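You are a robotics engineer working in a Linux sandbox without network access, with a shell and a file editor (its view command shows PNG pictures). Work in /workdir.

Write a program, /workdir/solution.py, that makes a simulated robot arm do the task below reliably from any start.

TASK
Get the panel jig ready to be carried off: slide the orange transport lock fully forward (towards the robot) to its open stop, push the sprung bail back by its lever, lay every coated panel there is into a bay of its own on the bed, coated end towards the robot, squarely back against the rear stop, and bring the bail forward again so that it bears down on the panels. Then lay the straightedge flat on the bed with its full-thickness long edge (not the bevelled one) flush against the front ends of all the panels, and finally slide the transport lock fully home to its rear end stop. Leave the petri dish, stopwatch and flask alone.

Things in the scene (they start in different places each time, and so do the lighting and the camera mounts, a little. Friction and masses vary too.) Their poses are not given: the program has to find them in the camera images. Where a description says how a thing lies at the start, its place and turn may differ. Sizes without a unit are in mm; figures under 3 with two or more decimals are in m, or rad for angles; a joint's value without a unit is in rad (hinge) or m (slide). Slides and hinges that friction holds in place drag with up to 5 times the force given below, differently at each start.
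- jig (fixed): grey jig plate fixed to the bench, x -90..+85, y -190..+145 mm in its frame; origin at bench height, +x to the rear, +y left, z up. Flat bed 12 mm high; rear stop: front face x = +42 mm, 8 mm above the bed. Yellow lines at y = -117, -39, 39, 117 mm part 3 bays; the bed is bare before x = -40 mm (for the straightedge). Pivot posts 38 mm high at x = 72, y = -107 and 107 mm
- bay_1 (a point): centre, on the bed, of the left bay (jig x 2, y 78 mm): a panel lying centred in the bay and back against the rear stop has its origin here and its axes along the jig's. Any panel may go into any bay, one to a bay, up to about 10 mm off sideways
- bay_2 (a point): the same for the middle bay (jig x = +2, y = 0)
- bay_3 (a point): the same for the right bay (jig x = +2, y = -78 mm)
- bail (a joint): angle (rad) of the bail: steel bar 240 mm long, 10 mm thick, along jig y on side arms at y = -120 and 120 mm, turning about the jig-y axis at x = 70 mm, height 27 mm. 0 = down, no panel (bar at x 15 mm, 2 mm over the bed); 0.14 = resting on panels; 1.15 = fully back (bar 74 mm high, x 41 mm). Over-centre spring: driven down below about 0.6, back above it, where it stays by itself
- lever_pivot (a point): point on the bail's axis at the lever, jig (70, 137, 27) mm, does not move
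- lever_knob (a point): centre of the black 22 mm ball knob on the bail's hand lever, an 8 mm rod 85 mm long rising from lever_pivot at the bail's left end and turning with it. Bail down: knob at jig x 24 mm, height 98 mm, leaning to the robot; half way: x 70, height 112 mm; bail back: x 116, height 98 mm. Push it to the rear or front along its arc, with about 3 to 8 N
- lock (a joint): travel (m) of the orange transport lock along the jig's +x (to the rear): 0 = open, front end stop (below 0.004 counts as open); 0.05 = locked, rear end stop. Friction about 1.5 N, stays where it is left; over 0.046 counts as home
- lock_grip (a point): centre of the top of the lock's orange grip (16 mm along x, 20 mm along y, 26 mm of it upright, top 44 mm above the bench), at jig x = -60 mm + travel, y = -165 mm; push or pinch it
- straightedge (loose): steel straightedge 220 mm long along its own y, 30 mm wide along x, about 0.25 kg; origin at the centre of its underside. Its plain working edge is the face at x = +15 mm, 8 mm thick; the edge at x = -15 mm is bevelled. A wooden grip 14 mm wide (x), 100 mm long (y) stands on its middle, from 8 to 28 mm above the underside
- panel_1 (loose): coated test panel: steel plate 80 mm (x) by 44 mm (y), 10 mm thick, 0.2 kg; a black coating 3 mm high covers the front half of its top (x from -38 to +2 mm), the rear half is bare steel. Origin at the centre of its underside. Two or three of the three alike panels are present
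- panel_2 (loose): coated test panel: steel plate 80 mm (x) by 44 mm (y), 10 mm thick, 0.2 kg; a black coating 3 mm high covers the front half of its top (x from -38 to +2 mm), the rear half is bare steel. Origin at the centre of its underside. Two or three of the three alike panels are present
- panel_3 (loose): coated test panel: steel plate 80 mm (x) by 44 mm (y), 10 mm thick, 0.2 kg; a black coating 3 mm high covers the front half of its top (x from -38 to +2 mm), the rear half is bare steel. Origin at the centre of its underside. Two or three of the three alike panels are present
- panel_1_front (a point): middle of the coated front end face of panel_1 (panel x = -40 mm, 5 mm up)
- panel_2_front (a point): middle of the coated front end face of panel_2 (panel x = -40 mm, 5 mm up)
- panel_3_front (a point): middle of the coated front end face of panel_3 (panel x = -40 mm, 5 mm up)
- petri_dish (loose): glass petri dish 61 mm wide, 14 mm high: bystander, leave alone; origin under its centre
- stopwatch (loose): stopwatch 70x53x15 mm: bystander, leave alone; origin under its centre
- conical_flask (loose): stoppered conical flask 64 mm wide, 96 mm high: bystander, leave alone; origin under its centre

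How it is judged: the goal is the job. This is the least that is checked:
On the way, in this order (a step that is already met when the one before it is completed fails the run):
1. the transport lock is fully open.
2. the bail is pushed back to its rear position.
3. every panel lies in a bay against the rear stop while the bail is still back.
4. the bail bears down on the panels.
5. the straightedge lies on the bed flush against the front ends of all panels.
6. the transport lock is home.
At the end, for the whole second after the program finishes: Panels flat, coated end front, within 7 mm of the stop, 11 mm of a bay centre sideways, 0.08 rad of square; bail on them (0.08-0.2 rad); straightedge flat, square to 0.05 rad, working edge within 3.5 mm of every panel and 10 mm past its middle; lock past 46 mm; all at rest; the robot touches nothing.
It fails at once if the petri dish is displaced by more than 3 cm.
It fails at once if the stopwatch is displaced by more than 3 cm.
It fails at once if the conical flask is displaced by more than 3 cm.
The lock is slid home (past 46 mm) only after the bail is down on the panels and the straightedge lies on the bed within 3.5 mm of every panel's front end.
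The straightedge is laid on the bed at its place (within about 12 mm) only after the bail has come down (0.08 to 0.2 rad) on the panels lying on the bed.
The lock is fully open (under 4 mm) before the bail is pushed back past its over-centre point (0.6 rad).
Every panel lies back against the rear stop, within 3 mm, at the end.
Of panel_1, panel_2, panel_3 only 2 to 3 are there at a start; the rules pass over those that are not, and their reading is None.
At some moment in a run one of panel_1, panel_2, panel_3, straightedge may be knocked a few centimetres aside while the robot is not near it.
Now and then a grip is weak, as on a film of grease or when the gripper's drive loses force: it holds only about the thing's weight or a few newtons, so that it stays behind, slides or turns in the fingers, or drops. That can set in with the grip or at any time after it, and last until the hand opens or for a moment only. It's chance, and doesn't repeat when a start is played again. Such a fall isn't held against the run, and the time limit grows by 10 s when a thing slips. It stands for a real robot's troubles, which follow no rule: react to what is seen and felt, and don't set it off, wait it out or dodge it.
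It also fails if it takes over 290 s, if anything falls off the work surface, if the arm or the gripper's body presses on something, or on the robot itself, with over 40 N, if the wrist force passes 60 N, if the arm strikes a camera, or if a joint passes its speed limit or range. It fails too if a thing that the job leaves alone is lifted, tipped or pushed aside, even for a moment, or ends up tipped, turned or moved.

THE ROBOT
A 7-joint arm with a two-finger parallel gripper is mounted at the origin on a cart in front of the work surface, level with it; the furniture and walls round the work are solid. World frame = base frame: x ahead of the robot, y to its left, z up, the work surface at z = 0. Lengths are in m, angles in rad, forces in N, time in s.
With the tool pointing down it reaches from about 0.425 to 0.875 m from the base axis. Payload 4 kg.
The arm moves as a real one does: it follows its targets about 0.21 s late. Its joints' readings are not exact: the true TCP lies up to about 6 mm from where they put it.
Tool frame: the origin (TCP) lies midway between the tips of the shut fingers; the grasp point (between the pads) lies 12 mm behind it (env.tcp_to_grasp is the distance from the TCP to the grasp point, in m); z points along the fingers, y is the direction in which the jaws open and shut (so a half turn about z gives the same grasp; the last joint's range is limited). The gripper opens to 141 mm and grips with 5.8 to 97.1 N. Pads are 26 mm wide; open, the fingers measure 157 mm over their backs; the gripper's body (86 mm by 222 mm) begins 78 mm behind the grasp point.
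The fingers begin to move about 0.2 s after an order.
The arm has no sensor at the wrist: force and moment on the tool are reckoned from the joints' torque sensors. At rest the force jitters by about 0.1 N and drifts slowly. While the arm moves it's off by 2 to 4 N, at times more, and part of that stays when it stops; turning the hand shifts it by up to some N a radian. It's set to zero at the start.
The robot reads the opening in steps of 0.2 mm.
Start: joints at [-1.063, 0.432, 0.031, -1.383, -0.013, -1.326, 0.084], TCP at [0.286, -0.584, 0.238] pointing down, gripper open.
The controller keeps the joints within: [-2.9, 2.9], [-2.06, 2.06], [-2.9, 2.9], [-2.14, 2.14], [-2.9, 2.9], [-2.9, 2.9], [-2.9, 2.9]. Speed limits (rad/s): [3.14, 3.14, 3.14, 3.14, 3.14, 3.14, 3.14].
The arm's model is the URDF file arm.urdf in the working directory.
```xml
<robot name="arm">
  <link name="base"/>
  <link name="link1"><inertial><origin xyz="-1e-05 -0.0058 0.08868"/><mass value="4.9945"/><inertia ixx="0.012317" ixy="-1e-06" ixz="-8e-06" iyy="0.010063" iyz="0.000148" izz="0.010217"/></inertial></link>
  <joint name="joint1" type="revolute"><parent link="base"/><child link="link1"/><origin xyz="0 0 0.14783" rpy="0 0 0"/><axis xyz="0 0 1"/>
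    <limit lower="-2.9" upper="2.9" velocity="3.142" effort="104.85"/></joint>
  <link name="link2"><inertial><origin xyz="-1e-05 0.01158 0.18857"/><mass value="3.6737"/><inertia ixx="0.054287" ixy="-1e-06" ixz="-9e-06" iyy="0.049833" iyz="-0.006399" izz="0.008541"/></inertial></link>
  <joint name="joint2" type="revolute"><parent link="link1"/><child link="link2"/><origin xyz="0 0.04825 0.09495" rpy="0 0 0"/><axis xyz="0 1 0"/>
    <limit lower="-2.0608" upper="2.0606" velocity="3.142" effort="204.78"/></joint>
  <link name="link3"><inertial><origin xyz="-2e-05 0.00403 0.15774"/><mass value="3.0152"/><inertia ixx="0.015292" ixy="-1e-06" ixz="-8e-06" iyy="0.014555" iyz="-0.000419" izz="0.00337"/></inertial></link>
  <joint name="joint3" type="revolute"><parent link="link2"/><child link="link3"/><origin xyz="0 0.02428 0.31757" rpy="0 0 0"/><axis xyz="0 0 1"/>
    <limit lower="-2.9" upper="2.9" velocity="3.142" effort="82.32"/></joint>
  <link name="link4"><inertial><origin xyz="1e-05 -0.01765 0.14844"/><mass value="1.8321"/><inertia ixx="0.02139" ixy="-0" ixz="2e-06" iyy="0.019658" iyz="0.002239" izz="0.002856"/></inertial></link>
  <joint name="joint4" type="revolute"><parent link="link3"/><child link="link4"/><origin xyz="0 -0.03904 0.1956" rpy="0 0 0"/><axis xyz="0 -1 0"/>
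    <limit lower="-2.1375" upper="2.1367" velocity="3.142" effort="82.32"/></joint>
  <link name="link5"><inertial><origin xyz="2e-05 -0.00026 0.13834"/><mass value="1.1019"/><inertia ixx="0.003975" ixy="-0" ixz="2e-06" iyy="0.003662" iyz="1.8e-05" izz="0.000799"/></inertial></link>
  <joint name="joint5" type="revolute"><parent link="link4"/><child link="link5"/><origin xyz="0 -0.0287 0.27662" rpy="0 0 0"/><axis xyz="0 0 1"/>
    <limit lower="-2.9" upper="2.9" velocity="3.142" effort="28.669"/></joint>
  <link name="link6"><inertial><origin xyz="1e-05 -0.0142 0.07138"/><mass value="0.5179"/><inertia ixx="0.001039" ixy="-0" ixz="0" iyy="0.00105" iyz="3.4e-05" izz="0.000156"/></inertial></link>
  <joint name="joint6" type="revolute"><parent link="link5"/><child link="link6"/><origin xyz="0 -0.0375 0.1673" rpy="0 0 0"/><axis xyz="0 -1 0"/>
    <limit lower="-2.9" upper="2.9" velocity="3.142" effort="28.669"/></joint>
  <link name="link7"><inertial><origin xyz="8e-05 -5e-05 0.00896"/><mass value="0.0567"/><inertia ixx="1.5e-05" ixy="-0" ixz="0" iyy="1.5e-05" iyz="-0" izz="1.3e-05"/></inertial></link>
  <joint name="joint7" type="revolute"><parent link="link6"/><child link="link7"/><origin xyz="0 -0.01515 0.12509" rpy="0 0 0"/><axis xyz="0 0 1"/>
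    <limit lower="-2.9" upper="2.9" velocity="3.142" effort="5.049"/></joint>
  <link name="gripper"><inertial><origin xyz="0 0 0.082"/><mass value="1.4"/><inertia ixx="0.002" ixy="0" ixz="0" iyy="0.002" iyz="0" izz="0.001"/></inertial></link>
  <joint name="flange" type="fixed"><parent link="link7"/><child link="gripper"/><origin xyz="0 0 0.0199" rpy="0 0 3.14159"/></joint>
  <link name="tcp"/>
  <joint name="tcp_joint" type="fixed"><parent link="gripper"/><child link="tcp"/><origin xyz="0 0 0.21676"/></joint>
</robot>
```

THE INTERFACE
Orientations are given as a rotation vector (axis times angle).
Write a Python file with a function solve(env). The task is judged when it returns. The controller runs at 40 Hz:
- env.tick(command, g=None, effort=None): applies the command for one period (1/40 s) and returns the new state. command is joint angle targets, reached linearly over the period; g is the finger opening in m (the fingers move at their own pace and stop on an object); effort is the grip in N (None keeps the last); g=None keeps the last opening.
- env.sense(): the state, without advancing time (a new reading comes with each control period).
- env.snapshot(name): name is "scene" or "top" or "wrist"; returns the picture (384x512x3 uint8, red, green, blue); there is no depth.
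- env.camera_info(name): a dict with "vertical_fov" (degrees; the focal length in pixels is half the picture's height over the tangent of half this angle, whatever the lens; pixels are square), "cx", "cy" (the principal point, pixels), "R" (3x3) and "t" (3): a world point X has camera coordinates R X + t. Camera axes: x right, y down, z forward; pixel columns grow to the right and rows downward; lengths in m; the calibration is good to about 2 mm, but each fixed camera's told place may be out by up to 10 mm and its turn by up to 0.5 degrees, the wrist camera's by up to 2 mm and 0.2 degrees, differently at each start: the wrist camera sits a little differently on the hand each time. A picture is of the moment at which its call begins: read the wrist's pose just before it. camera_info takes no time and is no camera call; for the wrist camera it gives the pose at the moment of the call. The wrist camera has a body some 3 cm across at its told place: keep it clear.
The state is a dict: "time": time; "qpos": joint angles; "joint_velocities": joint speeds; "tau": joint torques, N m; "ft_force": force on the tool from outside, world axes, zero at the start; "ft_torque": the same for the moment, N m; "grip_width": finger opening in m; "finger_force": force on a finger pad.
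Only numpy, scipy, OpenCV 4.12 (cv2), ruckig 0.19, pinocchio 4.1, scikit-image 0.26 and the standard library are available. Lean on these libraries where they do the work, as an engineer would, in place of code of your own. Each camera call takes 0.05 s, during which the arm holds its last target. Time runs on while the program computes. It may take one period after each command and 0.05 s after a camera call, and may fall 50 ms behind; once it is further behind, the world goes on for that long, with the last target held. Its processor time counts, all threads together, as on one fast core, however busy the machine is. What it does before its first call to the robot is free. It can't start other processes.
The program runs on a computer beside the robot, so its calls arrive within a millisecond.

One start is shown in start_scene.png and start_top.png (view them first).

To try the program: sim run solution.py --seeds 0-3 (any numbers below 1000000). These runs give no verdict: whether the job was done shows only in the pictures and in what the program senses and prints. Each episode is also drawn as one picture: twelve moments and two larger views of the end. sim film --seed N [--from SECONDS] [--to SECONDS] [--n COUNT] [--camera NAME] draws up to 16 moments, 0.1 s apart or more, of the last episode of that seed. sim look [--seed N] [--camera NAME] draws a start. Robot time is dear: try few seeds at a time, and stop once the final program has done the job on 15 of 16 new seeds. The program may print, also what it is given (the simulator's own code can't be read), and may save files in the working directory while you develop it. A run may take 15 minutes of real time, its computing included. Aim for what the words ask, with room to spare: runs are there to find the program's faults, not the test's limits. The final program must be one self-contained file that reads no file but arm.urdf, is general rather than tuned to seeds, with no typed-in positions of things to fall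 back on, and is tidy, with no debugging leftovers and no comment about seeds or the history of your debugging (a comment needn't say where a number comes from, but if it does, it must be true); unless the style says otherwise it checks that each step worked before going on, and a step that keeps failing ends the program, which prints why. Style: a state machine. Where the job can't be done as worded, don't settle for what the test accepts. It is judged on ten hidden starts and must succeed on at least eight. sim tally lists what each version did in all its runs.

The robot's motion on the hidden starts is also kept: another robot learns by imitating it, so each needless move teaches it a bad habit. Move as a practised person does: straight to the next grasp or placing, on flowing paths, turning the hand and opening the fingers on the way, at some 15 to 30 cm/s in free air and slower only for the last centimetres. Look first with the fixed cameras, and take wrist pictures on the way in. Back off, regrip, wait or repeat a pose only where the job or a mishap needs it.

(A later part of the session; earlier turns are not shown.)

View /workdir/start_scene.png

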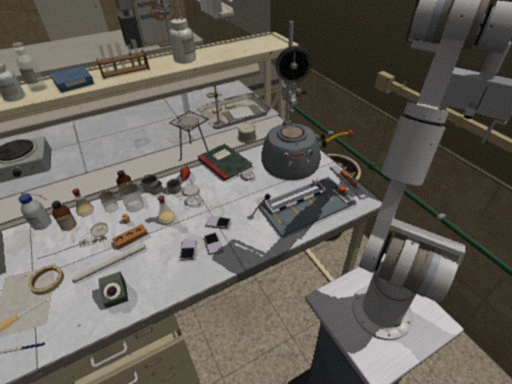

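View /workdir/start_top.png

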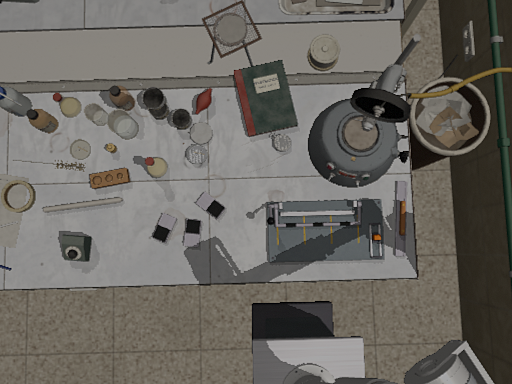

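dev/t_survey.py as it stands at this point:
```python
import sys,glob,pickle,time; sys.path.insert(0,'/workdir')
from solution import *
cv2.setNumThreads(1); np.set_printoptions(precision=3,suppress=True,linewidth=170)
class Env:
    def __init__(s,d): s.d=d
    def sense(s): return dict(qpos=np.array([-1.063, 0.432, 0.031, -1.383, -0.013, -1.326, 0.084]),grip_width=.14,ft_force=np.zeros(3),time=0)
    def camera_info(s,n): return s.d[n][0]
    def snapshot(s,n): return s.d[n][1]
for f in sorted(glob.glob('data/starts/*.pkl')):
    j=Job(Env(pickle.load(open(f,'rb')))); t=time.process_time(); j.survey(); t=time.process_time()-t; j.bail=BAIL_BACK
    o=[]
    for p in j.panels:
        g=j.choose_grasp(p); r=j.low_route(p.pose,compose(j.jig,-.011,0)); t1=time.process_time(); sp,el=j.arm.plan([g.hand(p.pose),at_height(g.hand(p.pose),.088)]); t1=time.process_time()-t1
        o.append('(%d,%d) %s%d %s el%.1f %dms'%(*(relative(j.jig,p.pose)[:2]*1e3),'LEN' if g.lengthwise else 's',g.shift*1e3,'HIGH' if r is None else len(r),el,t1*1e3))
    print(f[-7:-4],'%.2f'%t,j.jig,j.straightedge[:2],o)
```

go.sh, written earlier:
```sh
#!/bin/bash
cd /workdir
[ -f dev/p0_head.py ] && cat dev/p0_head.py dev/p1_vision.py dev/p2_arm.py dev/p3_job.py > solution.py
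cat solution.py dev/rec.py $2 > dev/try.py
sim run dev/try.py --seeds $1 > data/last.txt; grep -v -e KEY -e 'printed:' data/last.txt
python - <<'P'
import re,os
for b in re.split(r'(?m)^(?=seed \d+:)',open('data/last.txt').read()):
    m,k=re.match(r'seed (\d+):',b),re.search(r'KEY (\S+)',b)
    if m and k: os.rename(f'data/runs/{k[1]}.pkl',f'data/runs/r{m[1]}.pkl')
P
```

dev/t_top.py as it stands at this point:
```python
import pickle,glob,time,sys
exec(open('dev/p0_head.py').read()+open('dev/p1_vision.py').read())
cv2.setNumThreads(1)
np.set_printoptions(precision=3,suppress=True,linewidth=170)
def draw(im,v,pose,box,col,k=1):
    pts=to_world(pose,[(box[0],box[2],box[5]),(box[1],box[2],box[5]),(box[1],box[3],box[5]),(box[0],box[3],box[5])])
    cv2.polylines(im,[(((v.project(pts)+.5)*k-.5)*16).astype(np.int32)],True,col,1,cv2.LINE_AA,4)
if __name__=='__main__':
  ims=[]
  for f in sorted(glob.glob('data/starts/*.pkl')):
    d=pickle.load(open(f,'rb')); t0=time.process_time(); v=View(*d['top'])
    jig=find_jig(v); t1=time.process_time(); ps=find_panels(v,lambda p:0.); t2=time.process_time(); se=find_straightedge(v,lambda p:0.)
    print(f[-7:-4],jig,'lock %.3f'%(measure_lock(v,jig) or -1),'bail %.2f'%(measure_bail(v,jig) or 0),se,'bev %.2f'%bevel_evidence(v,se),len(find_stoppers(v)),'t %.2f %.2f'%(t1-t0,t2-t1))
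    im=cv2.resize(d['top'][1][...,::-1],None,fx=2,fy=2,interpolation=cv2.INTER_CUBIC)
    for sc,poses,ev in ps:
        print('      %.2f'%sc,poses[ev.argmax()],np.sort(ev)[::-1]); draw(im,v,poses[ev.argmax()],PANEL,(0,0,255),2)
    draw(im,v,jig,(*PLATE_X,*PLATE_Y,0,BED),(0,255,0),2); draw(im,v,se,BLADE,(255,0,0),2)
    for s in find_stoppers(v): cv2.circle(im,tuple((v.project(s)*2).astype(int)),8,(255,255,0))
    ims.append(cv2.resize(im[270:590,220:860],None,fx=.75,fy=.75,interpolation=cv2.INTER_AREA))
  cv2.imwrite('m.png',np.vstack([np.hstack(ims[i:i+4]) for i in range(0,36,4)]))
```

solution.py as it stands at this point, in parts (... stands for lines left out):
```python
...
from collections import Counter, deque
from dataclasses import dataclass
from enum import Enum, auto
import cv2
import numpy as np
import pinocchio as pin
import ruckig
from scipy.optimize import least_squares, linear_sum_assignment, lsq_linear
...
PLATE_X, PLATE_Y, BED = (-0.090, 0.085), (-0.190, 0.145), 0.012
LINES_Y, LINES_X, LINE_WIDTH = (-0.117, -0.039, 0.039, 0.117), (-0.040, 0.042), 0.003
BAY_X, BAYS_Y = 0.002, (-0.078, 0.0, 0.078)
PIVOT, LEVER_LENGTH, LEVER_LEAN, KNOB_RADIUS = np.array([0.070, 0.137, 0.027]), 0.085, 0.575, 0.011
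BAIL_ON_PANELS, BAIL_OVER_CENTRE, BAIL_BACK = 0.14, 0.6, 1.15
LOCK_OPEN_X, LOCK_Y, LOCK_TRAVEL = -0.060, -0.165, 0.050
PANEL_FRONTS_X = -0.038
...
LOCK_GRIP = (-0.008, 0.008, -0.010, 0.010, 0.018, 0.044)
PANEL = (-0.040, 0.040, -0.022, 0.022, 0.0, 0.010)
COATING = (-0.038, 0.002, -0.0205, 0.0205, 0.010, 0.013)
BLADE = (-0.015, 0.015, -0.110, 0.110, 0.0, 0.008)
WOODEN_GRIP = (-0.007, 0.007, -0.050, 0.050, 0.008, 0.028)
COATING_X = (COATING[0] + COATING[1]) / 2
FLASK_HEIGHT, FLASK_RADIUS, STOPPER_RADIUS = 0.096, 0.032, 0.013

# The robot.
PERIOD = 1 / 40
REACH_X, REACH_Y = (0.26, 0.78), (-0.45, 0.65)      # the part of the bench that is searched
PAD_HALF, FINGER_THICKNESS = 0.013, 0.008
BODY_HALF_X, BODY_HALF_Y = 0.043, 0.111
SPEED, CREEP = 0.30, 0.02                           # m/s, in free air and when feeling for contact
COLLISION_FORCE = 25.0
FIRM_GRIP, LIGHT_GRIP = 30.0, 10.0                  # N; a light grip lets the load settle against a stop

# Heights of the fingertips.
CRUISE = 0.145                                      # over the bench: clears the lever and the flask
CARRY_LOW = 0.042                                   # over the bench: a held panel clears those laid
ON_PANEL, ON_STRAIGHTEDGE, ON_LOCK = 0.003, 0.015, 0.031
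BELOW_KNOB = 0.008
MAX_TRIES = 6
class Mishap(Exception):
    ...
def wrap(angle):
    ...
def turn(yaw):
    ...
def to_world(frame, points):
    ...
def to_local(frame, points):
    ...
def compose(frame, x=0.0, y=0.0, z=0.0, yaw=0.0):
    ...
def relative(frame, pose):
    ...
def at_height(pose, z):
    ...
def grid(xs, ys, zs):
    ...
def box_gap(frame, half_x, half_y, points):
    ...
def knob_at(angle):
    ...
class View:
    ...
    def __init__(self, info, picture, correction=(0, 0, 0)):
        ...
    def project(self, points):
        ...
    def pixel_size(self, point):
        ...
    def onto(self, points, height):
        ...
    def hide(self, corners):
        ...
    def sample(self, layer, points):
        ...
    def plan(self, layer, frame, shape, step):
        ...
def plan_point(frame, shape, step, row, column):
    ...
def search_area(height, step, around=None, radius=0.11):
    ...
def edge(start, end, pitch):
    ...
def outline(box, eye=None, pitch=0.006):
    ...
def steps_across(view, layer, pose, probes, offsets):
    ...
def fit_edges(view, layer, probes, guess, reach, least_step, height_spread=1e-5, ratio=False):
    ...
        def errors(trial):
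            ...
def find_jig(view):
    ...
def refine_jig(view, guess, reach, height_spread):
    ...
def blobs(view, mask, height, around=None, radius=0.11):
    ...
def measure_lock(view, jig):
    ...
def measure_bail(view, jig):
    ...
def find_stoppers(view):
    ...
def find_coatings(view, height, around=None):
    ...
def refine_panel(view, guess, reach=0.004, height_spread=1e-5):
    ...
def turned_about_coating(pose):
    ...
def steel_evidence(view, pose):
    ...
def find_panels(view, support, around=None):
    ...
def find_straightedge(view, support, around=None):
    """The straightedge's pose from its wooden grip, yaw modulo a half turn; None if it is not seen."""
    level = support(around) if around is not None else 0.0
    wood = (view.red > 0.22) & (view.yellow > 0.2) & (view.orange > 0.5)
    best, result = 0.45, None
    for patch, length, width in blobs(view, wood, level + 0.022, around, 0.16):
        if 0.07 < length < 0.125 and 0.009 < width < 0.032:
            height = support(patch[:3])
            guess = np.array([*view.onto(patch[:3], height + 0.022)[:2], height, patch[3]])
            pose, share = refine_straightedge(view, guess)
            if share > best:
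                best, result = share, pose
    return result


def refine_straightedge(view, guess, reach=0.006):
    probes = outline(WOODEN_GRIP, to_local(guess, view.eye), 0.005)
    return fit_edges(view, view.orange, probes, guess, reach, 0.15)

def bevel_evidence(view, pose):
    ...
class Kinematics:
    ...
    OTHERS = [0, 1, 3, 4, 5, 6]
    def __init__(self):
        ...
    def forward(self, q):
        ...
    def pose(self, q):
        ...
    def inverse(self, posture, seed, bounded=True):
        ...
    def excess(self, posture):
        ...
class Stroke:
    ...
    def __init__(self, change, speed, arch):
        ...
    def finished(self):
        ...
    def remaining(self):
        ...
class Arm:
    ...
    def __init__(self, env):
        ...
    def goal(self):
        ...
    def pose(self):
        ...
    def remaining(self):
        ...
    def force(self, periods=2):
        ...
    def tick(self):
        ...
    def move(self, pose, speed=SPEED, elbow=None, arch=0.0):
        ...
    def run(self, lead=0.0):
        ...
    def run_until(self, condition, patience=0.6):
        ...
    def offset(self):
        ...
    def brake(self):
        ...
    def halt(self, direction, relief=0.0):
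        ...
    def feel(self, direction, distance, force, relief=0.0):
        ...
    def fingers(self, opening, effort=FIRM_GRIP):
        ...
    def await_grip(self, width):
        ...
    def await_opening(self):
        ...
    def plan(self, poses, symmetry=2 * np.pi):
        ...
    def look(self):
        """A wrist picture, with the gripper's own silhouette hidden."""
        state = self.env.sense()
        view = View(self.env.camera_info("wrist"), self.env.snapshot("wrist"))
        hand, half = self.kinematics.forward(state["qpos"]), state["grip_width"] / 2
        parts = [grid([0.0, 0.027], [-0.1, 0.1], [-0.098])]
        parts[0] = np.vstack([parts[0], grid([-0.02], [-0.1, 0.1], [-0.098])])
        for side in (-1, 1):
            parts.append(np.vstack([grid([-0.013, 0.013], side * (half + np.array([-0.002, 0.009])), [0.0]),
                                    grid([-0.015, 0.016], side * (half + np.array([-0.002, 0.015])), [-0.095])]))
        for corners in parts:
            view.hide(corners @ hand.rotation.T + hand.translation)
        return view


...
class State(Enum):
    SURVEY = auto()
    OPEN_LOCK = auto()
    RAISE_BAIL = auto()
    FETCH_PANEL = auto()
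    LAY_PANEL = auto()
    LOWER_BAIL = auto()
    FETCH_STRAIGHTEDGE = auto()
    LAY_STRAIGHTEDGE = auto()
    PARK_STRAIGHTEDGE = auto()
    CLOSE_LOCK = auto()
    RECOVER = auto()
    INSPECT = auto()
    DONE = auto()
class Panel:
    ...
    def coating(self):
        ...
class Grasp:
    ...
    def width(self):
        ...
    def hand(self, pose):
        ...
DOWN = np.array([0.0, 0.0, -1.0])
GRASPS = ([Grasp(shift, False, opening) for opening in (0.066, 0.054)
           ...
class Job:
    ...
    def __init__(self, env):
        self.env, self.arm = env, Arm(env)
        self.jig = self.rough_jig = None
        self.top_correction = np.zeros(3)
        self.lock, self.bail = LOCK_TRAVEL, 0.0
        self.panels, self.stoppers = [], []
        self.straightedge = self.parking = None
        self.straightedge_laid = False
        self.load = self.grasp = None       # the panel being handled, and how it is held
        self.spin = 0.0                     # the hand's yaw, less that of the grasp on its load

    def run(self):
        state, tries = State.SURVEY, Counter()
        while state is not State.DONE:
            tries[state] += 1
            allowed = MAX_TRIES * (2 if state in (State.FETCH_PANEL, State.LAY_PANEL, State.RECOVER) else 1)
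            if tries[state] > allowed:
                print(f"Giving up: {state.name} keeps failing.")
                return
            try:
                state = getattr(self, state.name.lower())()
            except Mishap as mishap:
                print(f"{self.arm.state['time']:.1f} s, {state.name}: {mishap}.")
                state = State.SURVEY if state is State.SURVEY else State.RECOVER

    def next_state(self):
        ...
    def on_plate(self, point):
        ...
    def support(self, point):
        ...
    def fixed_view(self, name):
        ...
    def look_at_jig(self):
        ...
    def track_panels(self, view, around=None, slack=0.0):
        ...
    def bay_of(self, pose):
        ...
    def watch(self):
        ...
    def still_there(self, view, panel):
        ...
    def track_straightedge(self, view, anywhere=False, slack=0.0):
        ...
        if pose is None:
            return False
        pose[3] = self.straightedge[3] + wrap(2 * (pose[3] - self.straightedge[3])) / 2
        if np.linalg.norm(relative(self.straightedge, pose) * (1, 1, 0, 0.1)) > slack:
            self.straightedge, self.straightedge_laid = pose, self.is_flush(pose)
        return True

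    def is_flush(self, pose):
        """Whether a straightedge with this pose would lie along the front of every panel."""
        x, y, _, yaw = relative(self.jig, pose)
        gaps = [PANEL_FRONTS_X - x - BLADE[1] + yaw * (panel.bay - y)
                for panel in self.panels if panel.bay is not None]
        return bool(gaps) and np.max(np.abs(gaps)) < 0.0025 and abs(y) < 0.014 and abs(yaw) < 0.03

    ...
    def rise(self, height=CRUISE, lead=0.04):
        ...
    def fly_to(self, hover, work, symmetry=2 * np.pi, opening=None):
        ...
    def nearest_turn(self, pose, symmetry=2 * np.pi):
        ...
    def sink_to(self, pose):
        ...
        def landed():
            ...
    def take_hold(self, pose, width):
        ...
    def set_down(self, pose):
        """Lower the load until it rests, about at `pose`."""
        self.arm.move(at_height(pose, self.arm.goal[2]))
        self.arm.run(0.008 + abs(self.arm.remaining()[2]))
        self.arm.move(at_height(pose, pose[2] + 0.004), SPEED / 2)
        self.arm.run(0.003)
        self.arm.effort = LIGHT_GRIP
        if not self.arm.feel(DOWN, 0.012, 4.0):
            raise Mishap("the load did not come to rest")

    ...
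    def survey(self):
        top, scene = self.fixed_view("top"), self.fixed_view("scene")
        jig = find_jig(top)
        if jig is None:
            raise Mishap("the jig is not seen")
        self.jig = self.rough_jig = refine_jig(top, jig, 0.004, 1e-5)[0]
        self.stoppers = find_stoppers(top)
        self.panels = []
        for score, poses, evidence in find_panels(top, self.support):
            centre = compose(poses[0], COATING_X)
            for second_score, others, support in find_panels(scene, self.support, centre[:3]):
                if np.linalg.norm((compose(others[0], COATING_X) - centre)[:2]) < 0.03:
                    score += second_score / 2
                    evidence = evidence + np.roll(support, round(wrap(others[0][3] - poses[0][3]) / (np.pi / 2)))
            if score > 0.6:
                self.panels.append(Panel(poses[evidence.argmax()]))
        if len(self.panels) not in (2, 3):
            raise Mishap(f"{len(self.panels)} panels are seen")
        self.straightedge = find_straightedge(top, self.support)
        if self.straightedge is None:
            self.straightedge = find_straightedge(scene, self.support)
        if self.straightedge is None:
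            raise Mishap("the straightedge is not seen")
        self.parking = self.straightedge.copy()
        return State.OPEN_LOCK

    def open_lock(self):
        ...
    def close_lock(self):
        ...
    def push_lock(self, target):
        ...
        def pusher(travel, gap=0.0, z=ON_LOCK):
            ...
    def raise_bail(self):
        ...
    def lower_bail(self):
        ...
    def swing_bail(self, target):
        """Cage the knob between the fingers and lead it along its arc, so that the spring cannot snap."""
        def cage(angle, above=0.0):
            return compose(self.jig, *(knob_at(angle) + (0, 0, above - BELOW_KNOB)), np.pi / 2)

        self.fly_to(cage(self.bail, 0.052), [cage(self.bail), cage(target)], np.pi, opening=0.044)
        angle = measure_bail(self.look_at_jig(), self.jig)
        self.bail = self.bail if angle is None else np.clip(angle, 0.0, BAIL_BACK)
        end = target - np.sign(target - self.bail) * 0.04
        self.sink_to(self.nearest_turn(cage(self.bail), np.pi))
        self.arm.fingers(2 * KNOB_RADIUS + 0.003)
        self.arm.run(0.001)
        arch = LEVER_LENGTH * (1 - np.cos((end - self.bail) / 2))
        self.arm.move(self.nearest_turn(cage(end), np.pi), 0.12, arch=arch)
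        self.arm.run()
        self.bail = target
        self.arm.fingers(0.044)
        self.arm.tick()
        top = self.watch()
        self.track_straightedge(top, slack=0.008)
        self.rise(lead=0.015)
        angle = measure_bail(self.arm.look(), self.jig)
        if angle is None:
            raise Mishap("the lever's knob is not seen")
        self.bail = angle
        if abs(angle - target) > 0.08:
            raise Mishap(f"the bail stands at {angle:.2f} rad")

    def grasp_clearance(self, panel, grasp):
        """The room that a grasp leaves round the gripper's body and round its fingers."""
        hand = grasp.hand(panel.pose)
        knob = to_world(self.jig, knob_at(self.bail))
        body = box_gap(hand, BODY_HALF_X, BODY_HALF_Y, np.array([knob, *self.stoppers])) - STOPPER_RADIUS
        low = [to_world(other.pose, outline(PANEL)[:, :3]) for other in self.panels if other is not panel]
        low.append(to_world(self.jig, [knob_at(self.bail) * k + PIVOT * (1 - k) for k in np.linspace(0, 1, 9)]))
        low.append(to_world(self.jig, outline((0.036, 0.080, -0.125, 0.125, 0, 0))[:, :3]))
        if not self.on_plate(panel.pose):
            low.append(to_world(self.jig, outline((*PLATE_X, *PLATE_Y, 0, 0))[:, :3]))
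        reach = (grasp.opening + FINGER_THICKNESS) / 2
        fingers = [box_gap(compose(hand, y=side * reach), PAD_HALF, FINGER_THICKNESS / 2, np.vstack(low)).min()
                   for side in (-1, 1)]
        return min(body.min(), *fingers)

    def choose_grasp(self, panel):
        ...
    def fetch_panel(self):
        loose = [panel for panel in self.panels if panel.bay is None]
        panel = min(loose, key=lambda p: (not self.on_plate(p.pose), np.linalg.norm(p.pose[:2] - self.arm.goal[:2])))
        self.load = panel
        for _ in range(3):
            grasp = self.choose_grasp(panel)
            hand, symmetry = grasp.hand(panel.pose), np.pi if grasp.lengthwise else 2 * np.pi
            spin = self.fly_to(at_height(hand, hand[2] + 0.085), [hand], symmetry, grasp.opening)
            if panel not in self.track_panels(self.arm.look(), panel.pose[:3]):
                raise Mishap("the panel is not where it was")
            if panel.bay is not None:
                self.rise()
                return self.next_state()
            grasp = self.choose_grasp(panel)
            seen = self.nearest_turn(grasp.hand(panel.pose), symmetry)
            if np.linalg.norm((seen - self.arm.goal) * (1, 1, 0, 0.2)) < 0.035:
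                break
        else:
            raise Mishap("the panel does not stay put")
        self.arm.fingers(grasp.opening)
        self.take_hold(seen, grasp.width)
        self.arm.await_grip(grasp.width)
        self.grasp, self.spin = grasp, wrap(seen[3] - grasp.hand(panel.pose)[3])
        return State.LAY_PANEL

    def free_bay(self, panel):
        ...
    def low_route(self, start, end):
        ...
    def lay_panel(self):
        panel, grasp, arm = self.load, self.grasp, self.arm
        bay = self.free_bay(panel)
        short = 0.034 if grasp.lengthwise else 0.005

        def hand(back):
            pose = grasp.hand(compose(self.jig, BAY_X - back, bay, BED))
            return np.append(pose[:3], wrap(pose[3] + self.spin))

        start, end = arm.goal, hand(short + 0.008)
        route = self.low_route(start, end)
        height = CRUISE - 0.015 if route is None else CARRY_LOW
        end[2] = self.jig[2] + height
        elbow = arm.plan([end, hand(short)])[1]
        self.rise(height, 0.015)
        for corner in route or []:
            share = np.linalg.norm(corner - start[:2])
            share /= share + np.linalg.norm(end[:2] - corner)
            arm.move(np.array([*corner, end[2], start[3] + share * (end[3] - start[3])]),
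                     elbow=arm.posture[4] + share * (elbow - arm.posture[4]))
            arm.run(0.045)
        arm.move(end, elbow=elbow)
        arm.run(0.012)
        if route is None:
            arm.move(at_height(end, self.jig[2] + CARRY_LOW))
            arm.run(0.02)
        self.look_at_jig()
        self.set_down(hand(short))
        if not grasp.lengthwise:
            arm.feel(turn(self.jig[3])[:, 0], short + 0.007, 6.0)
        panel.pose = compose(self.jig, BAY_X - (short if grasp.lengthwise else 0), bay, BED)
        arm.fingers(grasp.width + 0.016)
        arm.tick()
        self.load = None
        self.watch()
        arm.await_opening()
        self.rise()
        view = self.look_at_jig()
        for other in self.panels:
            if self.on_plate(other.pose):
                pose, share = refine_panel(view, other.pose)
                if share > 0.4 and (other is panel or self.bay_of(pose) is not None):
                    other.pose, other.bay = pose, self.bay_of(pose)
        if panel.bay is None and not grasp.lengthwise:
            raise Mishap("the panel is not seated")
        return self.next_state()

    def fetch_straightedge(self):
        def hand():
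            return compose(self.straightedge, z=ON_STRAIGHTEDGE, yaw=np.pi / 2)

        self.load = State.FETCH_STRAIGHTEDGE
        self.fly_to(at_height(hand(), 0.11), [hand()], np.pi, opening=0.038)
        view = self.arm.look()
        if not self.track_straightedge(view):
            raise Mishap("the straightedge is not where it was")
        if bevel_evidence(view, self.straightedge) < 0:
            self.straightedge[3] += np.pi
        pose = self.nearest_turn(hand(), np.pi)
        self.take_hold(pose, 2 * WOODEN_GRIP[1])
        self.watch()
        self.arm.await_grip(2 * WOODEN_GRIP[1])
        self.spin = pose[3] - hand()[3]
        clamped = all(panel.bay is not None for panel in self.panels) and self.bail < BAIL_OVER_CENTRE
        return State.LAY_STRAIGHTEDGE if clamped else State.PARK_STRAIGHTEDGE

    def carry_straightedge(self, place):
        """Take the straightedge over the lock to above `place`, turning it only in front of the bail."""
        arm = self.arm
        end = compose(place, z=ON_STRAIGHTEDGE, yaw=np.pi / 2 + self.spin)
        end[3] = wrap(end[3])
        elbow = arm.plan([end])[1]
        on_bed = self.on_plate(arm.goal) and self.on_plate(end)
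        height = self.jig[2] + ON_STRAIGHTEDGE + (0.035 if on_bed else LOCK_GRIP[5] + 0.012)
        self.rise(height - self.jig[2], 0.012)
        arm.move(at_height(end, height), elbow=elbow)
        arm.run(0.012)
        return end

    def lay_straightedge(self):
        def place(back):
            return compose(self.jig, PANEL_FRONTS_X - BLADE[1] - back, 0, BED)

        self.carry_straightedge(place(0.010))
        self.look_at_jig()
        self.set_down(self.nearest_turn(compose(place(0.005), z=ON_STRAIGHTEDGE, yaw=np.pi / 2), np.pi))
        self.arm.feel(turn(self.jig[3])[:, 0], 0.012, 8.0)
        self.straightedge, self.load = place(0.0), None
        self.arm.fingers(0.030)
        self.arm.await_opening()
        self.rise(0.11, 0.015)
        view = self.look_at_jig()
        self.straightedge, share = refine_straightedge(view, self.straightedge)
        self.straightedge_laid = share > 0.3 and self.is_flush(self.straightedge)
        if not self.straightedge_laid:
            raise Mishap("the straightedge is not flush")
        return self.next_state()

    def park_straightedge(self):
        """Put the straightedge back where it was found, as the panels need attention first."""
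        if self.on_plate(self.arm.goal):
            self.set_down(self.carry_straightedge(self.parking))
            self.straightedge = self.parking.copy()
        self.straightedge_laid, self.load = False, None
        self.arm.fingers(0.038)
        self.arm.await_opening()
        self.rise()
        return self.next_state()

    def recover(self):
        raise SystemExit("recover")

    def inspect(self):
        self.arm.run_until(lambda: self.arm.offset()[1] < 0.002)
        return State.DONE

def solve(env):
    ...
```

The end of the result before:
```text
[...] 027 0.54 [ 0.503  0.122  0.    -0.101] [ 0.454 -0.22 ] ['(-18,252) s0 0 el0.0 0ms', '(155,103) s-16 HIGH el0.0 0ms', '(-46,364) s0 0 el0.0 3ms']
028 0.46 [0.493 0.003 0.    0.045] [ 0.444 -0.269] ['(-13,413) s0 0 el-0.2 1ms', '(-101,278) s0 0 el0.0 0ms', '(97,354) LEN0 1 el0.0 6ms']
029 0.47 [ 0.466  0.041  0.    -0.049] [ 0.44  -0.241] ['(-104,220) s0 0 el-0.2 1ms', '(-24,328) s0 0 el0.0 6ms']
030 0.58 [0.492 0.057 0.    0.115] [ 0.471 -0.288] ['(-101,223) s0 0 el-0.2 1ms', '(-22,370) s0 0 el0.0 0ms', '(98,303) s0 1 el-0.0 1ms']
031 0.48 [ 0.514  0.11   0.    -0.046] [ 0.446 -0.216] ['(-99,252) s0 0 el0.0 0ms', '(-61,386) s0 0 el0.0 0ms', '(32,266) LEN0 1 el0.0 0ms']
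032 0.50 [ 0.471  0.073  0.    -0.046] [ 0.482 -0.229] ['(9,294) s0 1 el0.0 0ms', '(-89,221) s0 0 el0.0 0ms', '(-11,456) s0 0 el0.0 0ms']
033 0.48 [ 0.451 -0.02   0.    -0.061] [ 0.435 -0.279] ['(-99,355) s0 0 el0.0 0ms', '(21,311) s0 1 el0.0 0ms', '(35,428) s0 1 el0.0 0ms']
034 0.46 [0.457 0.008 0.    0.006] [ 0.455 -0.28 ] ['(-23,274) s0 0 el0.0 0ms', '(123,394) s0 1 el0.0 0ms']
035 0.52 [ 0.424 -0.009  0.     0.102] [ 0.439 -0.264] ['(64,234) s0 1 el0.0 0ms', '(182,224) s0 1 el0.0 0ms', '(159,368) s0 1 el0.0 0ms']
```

```bash
cd /workdir; (cat solution.py; cat <<'E'

def solve(env):
    np.set_printoptions(precision=4,suppress=True,linewidth=160)
    j=Job(env); j.survey(); a=j.arm
    j.fly_to(compose(j.jig,-.02,-.05,.15),[],opening=.066); j.look_at_jig(); print(j.jig,j.top_correction)
    K=knob_at(0)
    a.move(compose(j.jig,K[0],K[1]+.1,.15)); a.run(.01)
    first=True
    for tx,ty in ((0,-.1),(0,-.07),(.04,-.09),(-.04,-.09)):
        a.move(compose(j.jig,K[0]-tx,K[1]-ty,.028)); a.run(); a.run_until(lambda:False,.3)
        f0=a.force(6); L=[]; t=a.tick
        def tk(): t(); L.append((round((a.posture-a.remaining())[2]*1e3,1),round(a.pose[2]*1e3,1),round(a.forces[-1][2]-f0[2],1)))
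        a.tick=tk
        r=a.feel(DOWN,.025,4.); print(tx,ty,r,relative(j.jig,a.pose),a.force()-f0); a.run_until(lambda:False,.4); a.tick=t
        if first: print([tuple(map(float,l)) for l in L[-28:]]); first=False
        a.move(at_height(a.goal,.028)); a.run()
E
) > dev/probe3.py; sim run dev/probe3.py --seeds 9
```

```text
seed 9: ran (18.9 s, 0.72 s of it while the program computed)
  peaks (forces smoothed over 0.04 s; joint_speed as a share of its limit): {'wrist_N': 14.61, 'joint_speed': 0.2}
  printed:
    [ 0.4916 -0.0413 -0.0017  0.0042] [ 0.     -0.0068 -0.0017]
    0 -0.1 False [0.0238 0.2371 0.0032 0.0001] [ 0.0246 -0.6058 -0.4495]
    [(1.3, 3.4, -0.5), (1.3, 3.0, -0.6), (1.3, 2.7, -0.4), (1.3, 2.4, -0.5), (1.3, 2.2, -0.4), (1.3, 2.0, -0.4), (1.3, 1.8, -0.5), (1.3, 1.7, -0.4), (1.3, 1.6, -0.4), (1.3, 1.6, -0.4), (1.3, 1.5, -0.5), (1.3, 1.5, -0.4), (1.3, 1.4, -0.4), (1.3, 1.4, -0.4), (1.3, 1.4, -0.5), (1.3, 1.4, -0.5), (1.3, 1.4, -0.5), (1.3, 1.4, -0.5), (1.3, 1.3, -0.4), (1.3, 1.3, -0.4), (1.3, 1.3, -0.5), (1.3, 1.3, -0.5), (1.3, 1.3, -0.5), (1.3, 1.3, -0.5), (1.3, 1.3, -0.5), (1.3, 1.3, -0.5), (1.3, 1.3, -0.5), (1.3, 1.3, -0.5)]
    0 -0.07 True [ 0.0241  0.2066  0.0185 -0.001 ] [0.0018 0.1179 6.4423]
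    0.04 -0.09 False [-0.0162  0.2269  0.0032 -0.0001] [ 0.1761 -0.8143  0.4317]
    -0.04 -0.09 False [0.0638 0.2271 0.0032 0.0002] [-0.168  -0.1414 -0.1607]
seed 9 drawn, picture: /workdir/pics/film_75_9.png
1 run
```

```bash
cd /workdir; python - <<'E'
s=open('dev/probe3.py').read()
s=s.replace("for tx,ty in ((0,-.1),(0,-.07),(.04,-.09),(-.04,-.09)):\n","for tx,ty,w in ((0,-.069,.066),(0,-.084,.066),(0,-.068,.03),(.037,-.062,.066),(-.037,-.062,.066),(-.052,-.062,.066)):\n        a.fingers(w)\n")
open('dev/probe3.py','w').write(s)
E
sim run dev/probe3.py --seeds 9
```

```text
seed 9: ran (23.94 s, 0.27 s of it while the program computed)
  peaks (forces smoothed over 0.04 s; joint_speed as a share of its limit): {'wrist_N': 15.49, 'joint_speed': 0.2}
  printed:
    [ 0.4916 -0.0413 -0.0017  0.004 ] [ 0.     -0.0068 -0.0017]
    0 -0.069 True [0.0238 0.206  0.0185 0.0005] [-1.0327  0.4514  6.1187]
    [(17.9, 21.8, -0.3), (17.4, 21.3, -0.3), (16.9, 20.8, -0.3), (16.4, 20.3, -0.2), (15.9, 19.8, -0.1), (15.4, 19.3, -0.1), (14.9, 18.8, -0.0), (14.4, 18.3, -0.1), (13.9, 17.8, -0.3), (13.4, 17.3, -0.4), (12.9, 16.9, 4.5), (12.4, 16.8, 7.7), (16.8, 16.7, 10.7), (16.8, 16.5, 14.0), (16.8, 16.5, 14.9), (16.8, 16.5, 14.2), (16.8, 16.5, 14.4), (16.8, 16.5, 14.5), (16.8, 16.5, 14.2), (16.8, 16.5, 14.5), (16.8, 16.5, 14.4), (16.8, 16.5, 14.4), (16.8, 16.5, 14.5), (16.8, 16.5, 14.4), (16.8, 16.5, 14.5), (16.8, 16.5, 14.5), (16.8, 16.5, 14.4), (16.8, 16.5, 14.4)]
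    0 -0.084 False [0.0238 0.221  0.0032 0.    ] [-0.5363  0.8385  0.0579]
    0 -0.068 False [0.0238 0.2051 0.0032 0.0001] [ 0.014  -0.8107  0.3522]
    0.037 -0.062 True [-0.0128  0.1985  0.0177 -0.0023] [-0.5147  0.2103  5.3004]
    -0.037 -0.062 False [0.0608 0.1991 0.0032 0.0001] [0.2526 0.3874 1.3828]
    -0.052 -0.062 False [0.0758 0.199  0.0032 0.    ] [-0.0379  0.4064  0.0146]
seed 9 drawn, picture: /workdir/pics/film_76_9.png
1 run
```

```bash
cd /workdir; python - <<'E'
def sub(p,*pairs):
    s=open(p).read()
    for a,b in pairs:
        assert s.count(a)==1,(a,s.count(a)); s=s.replace(a,b)
    open(p,'w').write(s)
sub('dev/p0_head.py',("BODY_HALF_X, BODY_HALF_Y = 0.043, 0.111\n","CARRIAGE_HALF, CARRIAGE_LENGTH = 0.029, 0.039      # the gripper's only parts low enough to meet knob or flask\n"),
('''again."""
''','''again."""


class NotSeen(Mishap):
    """A thing is not where it was expected."""
'''))
sub('dev/p1_vision.py',('''    wood = (view.red > 0.22) & (view.yellow > 0.2) & (view.orange > 0.5)
    best, result = 0.45, None
    for patch, length, width in blobs(view, wood, level + 0.022, around, 0.16):
        if 0.07 < length < 0.125 and 0.009 < width < 0.032:
            height = support(patch[:3])
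            guess = np.array([*view.onto(patch[:3], height + 0.022)[:2], height, patch[3]])
            pose, share = refine_straightedge(view, guess)
            if share > best:
                best, result = share, pose
    return result
''','''    best, result = 0.45, None
    for least in (0.5, 0.3):
        wood = (view.orange > least) & (view.red > 0.4 * least) & (view.yellow > 0.3 * least)
        for patch, length, width in blobs(view, wood, level + 0.022, around, 0.16):
            if 0.07 < length < 0.125 and 0.009 < width < 0.034:
                height = support(patch[:3])
                guess = np.array([*view.onto(patch[:3], height + 0.022)[:2], height, patch[3]])
                pose, share = refine_straightedge(view, guess)
                ends = to_world(pose, grid([0.0], [-0.1, -0.085, -0.07, 0.07, 0.085, 0.1], [BLADE[5]]))
                if share > best and np.nan_to_num(view.sample(view.orange, ends)).max() < 0.25:
                    best, result = share, pose
        if result is not None:
            break
    return result
'''))
sub('dev/p2_arm.py',('''        parts = [grid([0.0, 0.027], [-0.1, 0.1], [-0.098])]
        parts[0] = np.vstack([parts[0], grid([-0.02], [-0.1, 0.1], [-0.098])])
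''','''        parts = [grid([-0.02, 0.027], [-0.1, 0.1], [-0.098])]
'''))
sub('dev/p3_job.py',
("        body = box_gap(hand, BODY_HALF_X, BODY_HALF_Y, np.array([knob, *self.stoppers])) - STOPPER_RADIUS\n",
 "        tall = np.array([knob, *self.stoppers])\n        body = box_gap(hand, CARRIAGE_HALF, grasp.opening / 2 + CARRIAGE_LENGTH, tall) - STOPPER_RADIUS\n"),
("self.arm.feel(DOWN, 0.012, 4.0)","self.arm.feel(DOWN, 0.012, 4.0, relief=0.0005)"),
('''        self.straightedge_laid = False
        self.load = self.grasp = None       # the panel being handled, and how it is held
''','''        self.straightedge_laid = False
        self.bevel = 0.0                    # evidence that the straightedge's heading is right
        self.panel = self.grasp = None      # the panel being handled, and how it is held
'''),
('''                state = State.SURVEY if state is State.SURVEY else State.RECOVER
''','''                self.mishap = state, mishap
                state = State.SURVEY if state is State.SURVEY else State.RECOVER
'''),
('''        self.spin = 0.0  ''','''        self.mishap = None
        self.spin = 0.0  '''),
("self.load = panel\n","self.panel = panel\n"),("self.load, self.grasp, self.arm","self.panel, self.grasp, self.arm"),
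("        arm.tick()\n        self.load = None\n","        arm.tick()\n"),
("        self.load = State.FETCH_STRAIGHTEDGE\n",""),
("self.straightedge, self.load = place(0.0), None","self.straightedge = place(0.0)"),
("self.straightedge_laid, self.load = False, None","self.straightedge_laid = False"),
('Mishap("the panel is not where it was")','NotSeen("the panel is not where it was")'),
('Mishap("the straightedge is not where it was")','NotSeen("the straightedge is not where it was")'),
('Mishap("the lever\'s knob is not seen")','NotSeen("the lever\'s knob is not seen")'),
('''        if bevel_evidence(view, self.straightedge) < 0:
            self.straightedge[3] += np.pi
''','''        self.weigh_bevel(view)
'''),
('''        self.parking = self.straightedge.copy()
''','''        self.weigh_bevel(top, 0.3)
        self.parking = self.straightedge.copy()
'''),
('''    def is_flush(''','''    def weigh_bevel(self, view, weight=1.0):
        """Add what a picture shows of the bevel, and reverse the heading if the sum says so."""
        self.bevel += weight * bevel_evidence(view, self.straightedge)
        if self.bevel < 0:
            self.straightedge, self.bevel = compose(self.straightedge, yaw=np.pi), -self.bevel

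    def is_flush('''),
('''        self.rise(height - self.jig[2], 0.012)
        arm.move(at_height(end, height), elbow=elbow)
''','''        self.rise(height - self.jig[2], 0.035)
        behind = relative(self.jig, arm.goal)[0] - relative(self.jig, end)[0]
        if behind > 0.02:
            arm.move(arm.goal - np.append(turn(self.jig[3])[:, 0] * (behind - 0.02), 0))
        arm.run_until(lambda: abs(arm.remaining()[2]) < 0.012)
        arm.move(at_height(end, height), elbow=elbow)
'''),
('''        raise SystemExit("recover")

    def inspect(self):
        self.arm.run_until(lambda: self.arm.offset()[1] < 0.002)
        return State.DONE
''','''        """Free the hand, note where its load has gone, and look for whatever is missing."""
        (failed, mishap), arm = self.mishap, self.arm
        if arm.held_width:
            arm.feel(DOWN, CRUISE, 4.0)
        if failed is State.LAY_PANEL and self.panel.bay is None and arm.opening == 0:
            self.panel.pose = self.beneath_hand(self.spin + np.pi / 2 * self.grasp.lengthwise)
        if failed in (State.LAY_STRAIGHTEDGE, State.PARK_STRAIGHTEDGE) and arm.opening == 0:
            self.straightedge, self.straightedge_laid = self.beneath_hand(self.spin + np.pi / 2), False
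        if arm.state["grip_width"] > 0.010 and arm.opening == 0 and not arm.strokes:
            arm.fingers(min(arm.state["grip_width"] + 0.016, 0.14))
            arm.await_opening()
        self.rise(CRUISE - 0.02, 0.02)
        if isinstance(mishap, NotSeen):
            self.step_aside()
            view = self.fixed_view("top")
            self.track_panels(view, slack=0.008)
            self.track_straightedge(view, anywhere=True, slack=0.008)
            angle = measure_bail(view, self.jig)
            self.bail = self.bail if angle is None else angle
        return self.next_state()

    def beneath_hand(self, spin):
        hand = self.arm.pose
        return np.array([*hand[:2], self.support(hand), hand[3] - spin])

    def step_aside(self):
        """Uncover the place under the hand for the top camera."""
        side = -1 if relative(self.jig, self.arm.goal)[1] > -0.05 else 1
        aside = compose(self.jig, 0.0, 0.28 * side, CRUISE)
        self.rise()
        self.arm.move(aside, elbow=self.arm.plan([aside])[1])
        self.arm.run_until(lambda: self.arm.offset()[0] < 0.01)

    def inspect(self):
        """A last look, from above the lock, at what the earlier states left."""
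        view = self.arm.look()
        travel = measure_lock(view, self.jig)
        if travel is not None and travel < LOCK_TRAVEL - 0.004:
            self.lock = travel
        self.track_straightedge(self.watch(), slack=0.008)
        self.arm.run_until(lambda: self.arm.offset()[1] < 0.002)
        state = self.next_state()
        return State.DONE if state is State.INSPECT else state
'''))
E
cat dev/p0_head.py dev/p1_vision.py dev/p2_arm.py dev/p3_job.py > solution.py; python dev/t_survey.py | cut -c1-170 | grep -n -e LEN -e '^020' -e '^005'; python dev/t_survey.py | cut -c36-60 | tr '\n' ' '; dev/go.sh 0
```

```text
6:005 0.52 [0.499 0.057 0.    0.041] [ 0.477 -0.259] ['(-96,315) s0 0 el0.0 0ms', '(38,228) s0 1 el0.0 0ms', '(77,377) s0 1 el0.0 0ms']
21:020 0.43 [ 0.46  -0.033  0.    -0.066] [ 0.453 -0.274] ['(-21,404) s0 0 el0.0 0ms', '(35,271) s0 1 el0.0 0ms']
97] [ 0.51  -0.272] ['(-2 12] [ 0.431 -0.268] ['(90 [ 0.462 -0.266] ['(-7,283 89] [ 0.461 -0.281] ['(-1 95] [ 0.479 -0.263] ['(29 [ 0.477 -0.259] ['(-96,31 [ 0.452 -0.192] ['(53,399 [ 0.464 -0.281] ['(-40,32 [ 0.454 -0.25 ] ['(-10,23 01] [ 0.446 -0.286] ['(-3 45] [ 0.459 -0.209] ['(62 3 ] [ 0.5   -0.285] ['(-5 [ 0.47  -0.263] ['(60,239 09] [ 0.457 -0.286] ['(-9 03] [ 0.446 -0.188] ['(17 07] [ 0.459 -0.274] ['(-7 [ 0.461 -0.284] ['(8,252) 33] [ 0.464 -0.257] ['(-1 71] [ 0.488 -0.271] ['(-1 [ 0.454 -0.193] ['(7,324) 66] [ 0.453 -0.274] ['(-2 76] [ 0.464 -0.252] ['(-1 44] [ 0.432 -0.289] ['(-6   ] [ 0.442 -0.216] ['(-6 [ 0.45  -0.186] ['(43,350 31] [ 0.45  -0.252] ['(10 [ 0.435 -0.257] ['(2,315) 01] [ 0.454 -0.22 ] ['(-1 [ 0.444 -0.269] ['(-13,41 49] [ 0.44  -0.241] ['(-1 [ 0.471 -0.288] ['(-101,2 46] [ 0.446 -0.216] ['(-9 46] [ 0.482 -0.229] ['(9, 61] [ 0.435 -0.279] ['(-9 [ 0.455 -0.28 ] ['(-23,27 02] [ 0.439 -0.264] ['(64 seed 0: ran (13.87 s, 0.39 s of it while the program computed)
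  peaks (forces smoothed over 0.04 s; joint_speed as a share of its limit): {'wrist_N': 31.8, 'joint_speed': 0.32}
    8.6 s, RAISE_BAIL: the hand ran into something.
    8.8 s, RAISE_BAIL: the hand ran into something.
    10.4 s, RAISE_BAIL: the hand ran into something.
    10.6 s, RAISE_BAIL: the hand ran into something.
    12.3 s, RAISE_BAIL: the hand ran into something.
    12.4 s, RAISE_BAIL: the hand ran into something.
    Giving up: RAISE_BAIL keeps failing.
    survey@0.0 open_lock@0.0 [-36.0 -165.8 30.5] raise_bail@5.9 recover@8.6 raise_bail@8.6 recover@8.8 raise_bail@8.8 recover@10.4 raise_bail@10.4 recover@10.6 raise_bail@10.6 recover@12.3 raise_bail@12.3 recover@12.4
    end 12.4 jig [ 0.4779  0.023  -0.001  -0.0931] bail 0.08 elbow -0.15
    panels [[-18.6, 241.1, 1.0, -1773.6], [104.9, 328.2, 1.0, -1435.4], [-10.3, 341.2, 1.0, -438.4]] edge [  59.  -290.8    1.  1604.4]
seed 0 drawn, picture: /workdir/pics/film_77_0.png
1 run
```

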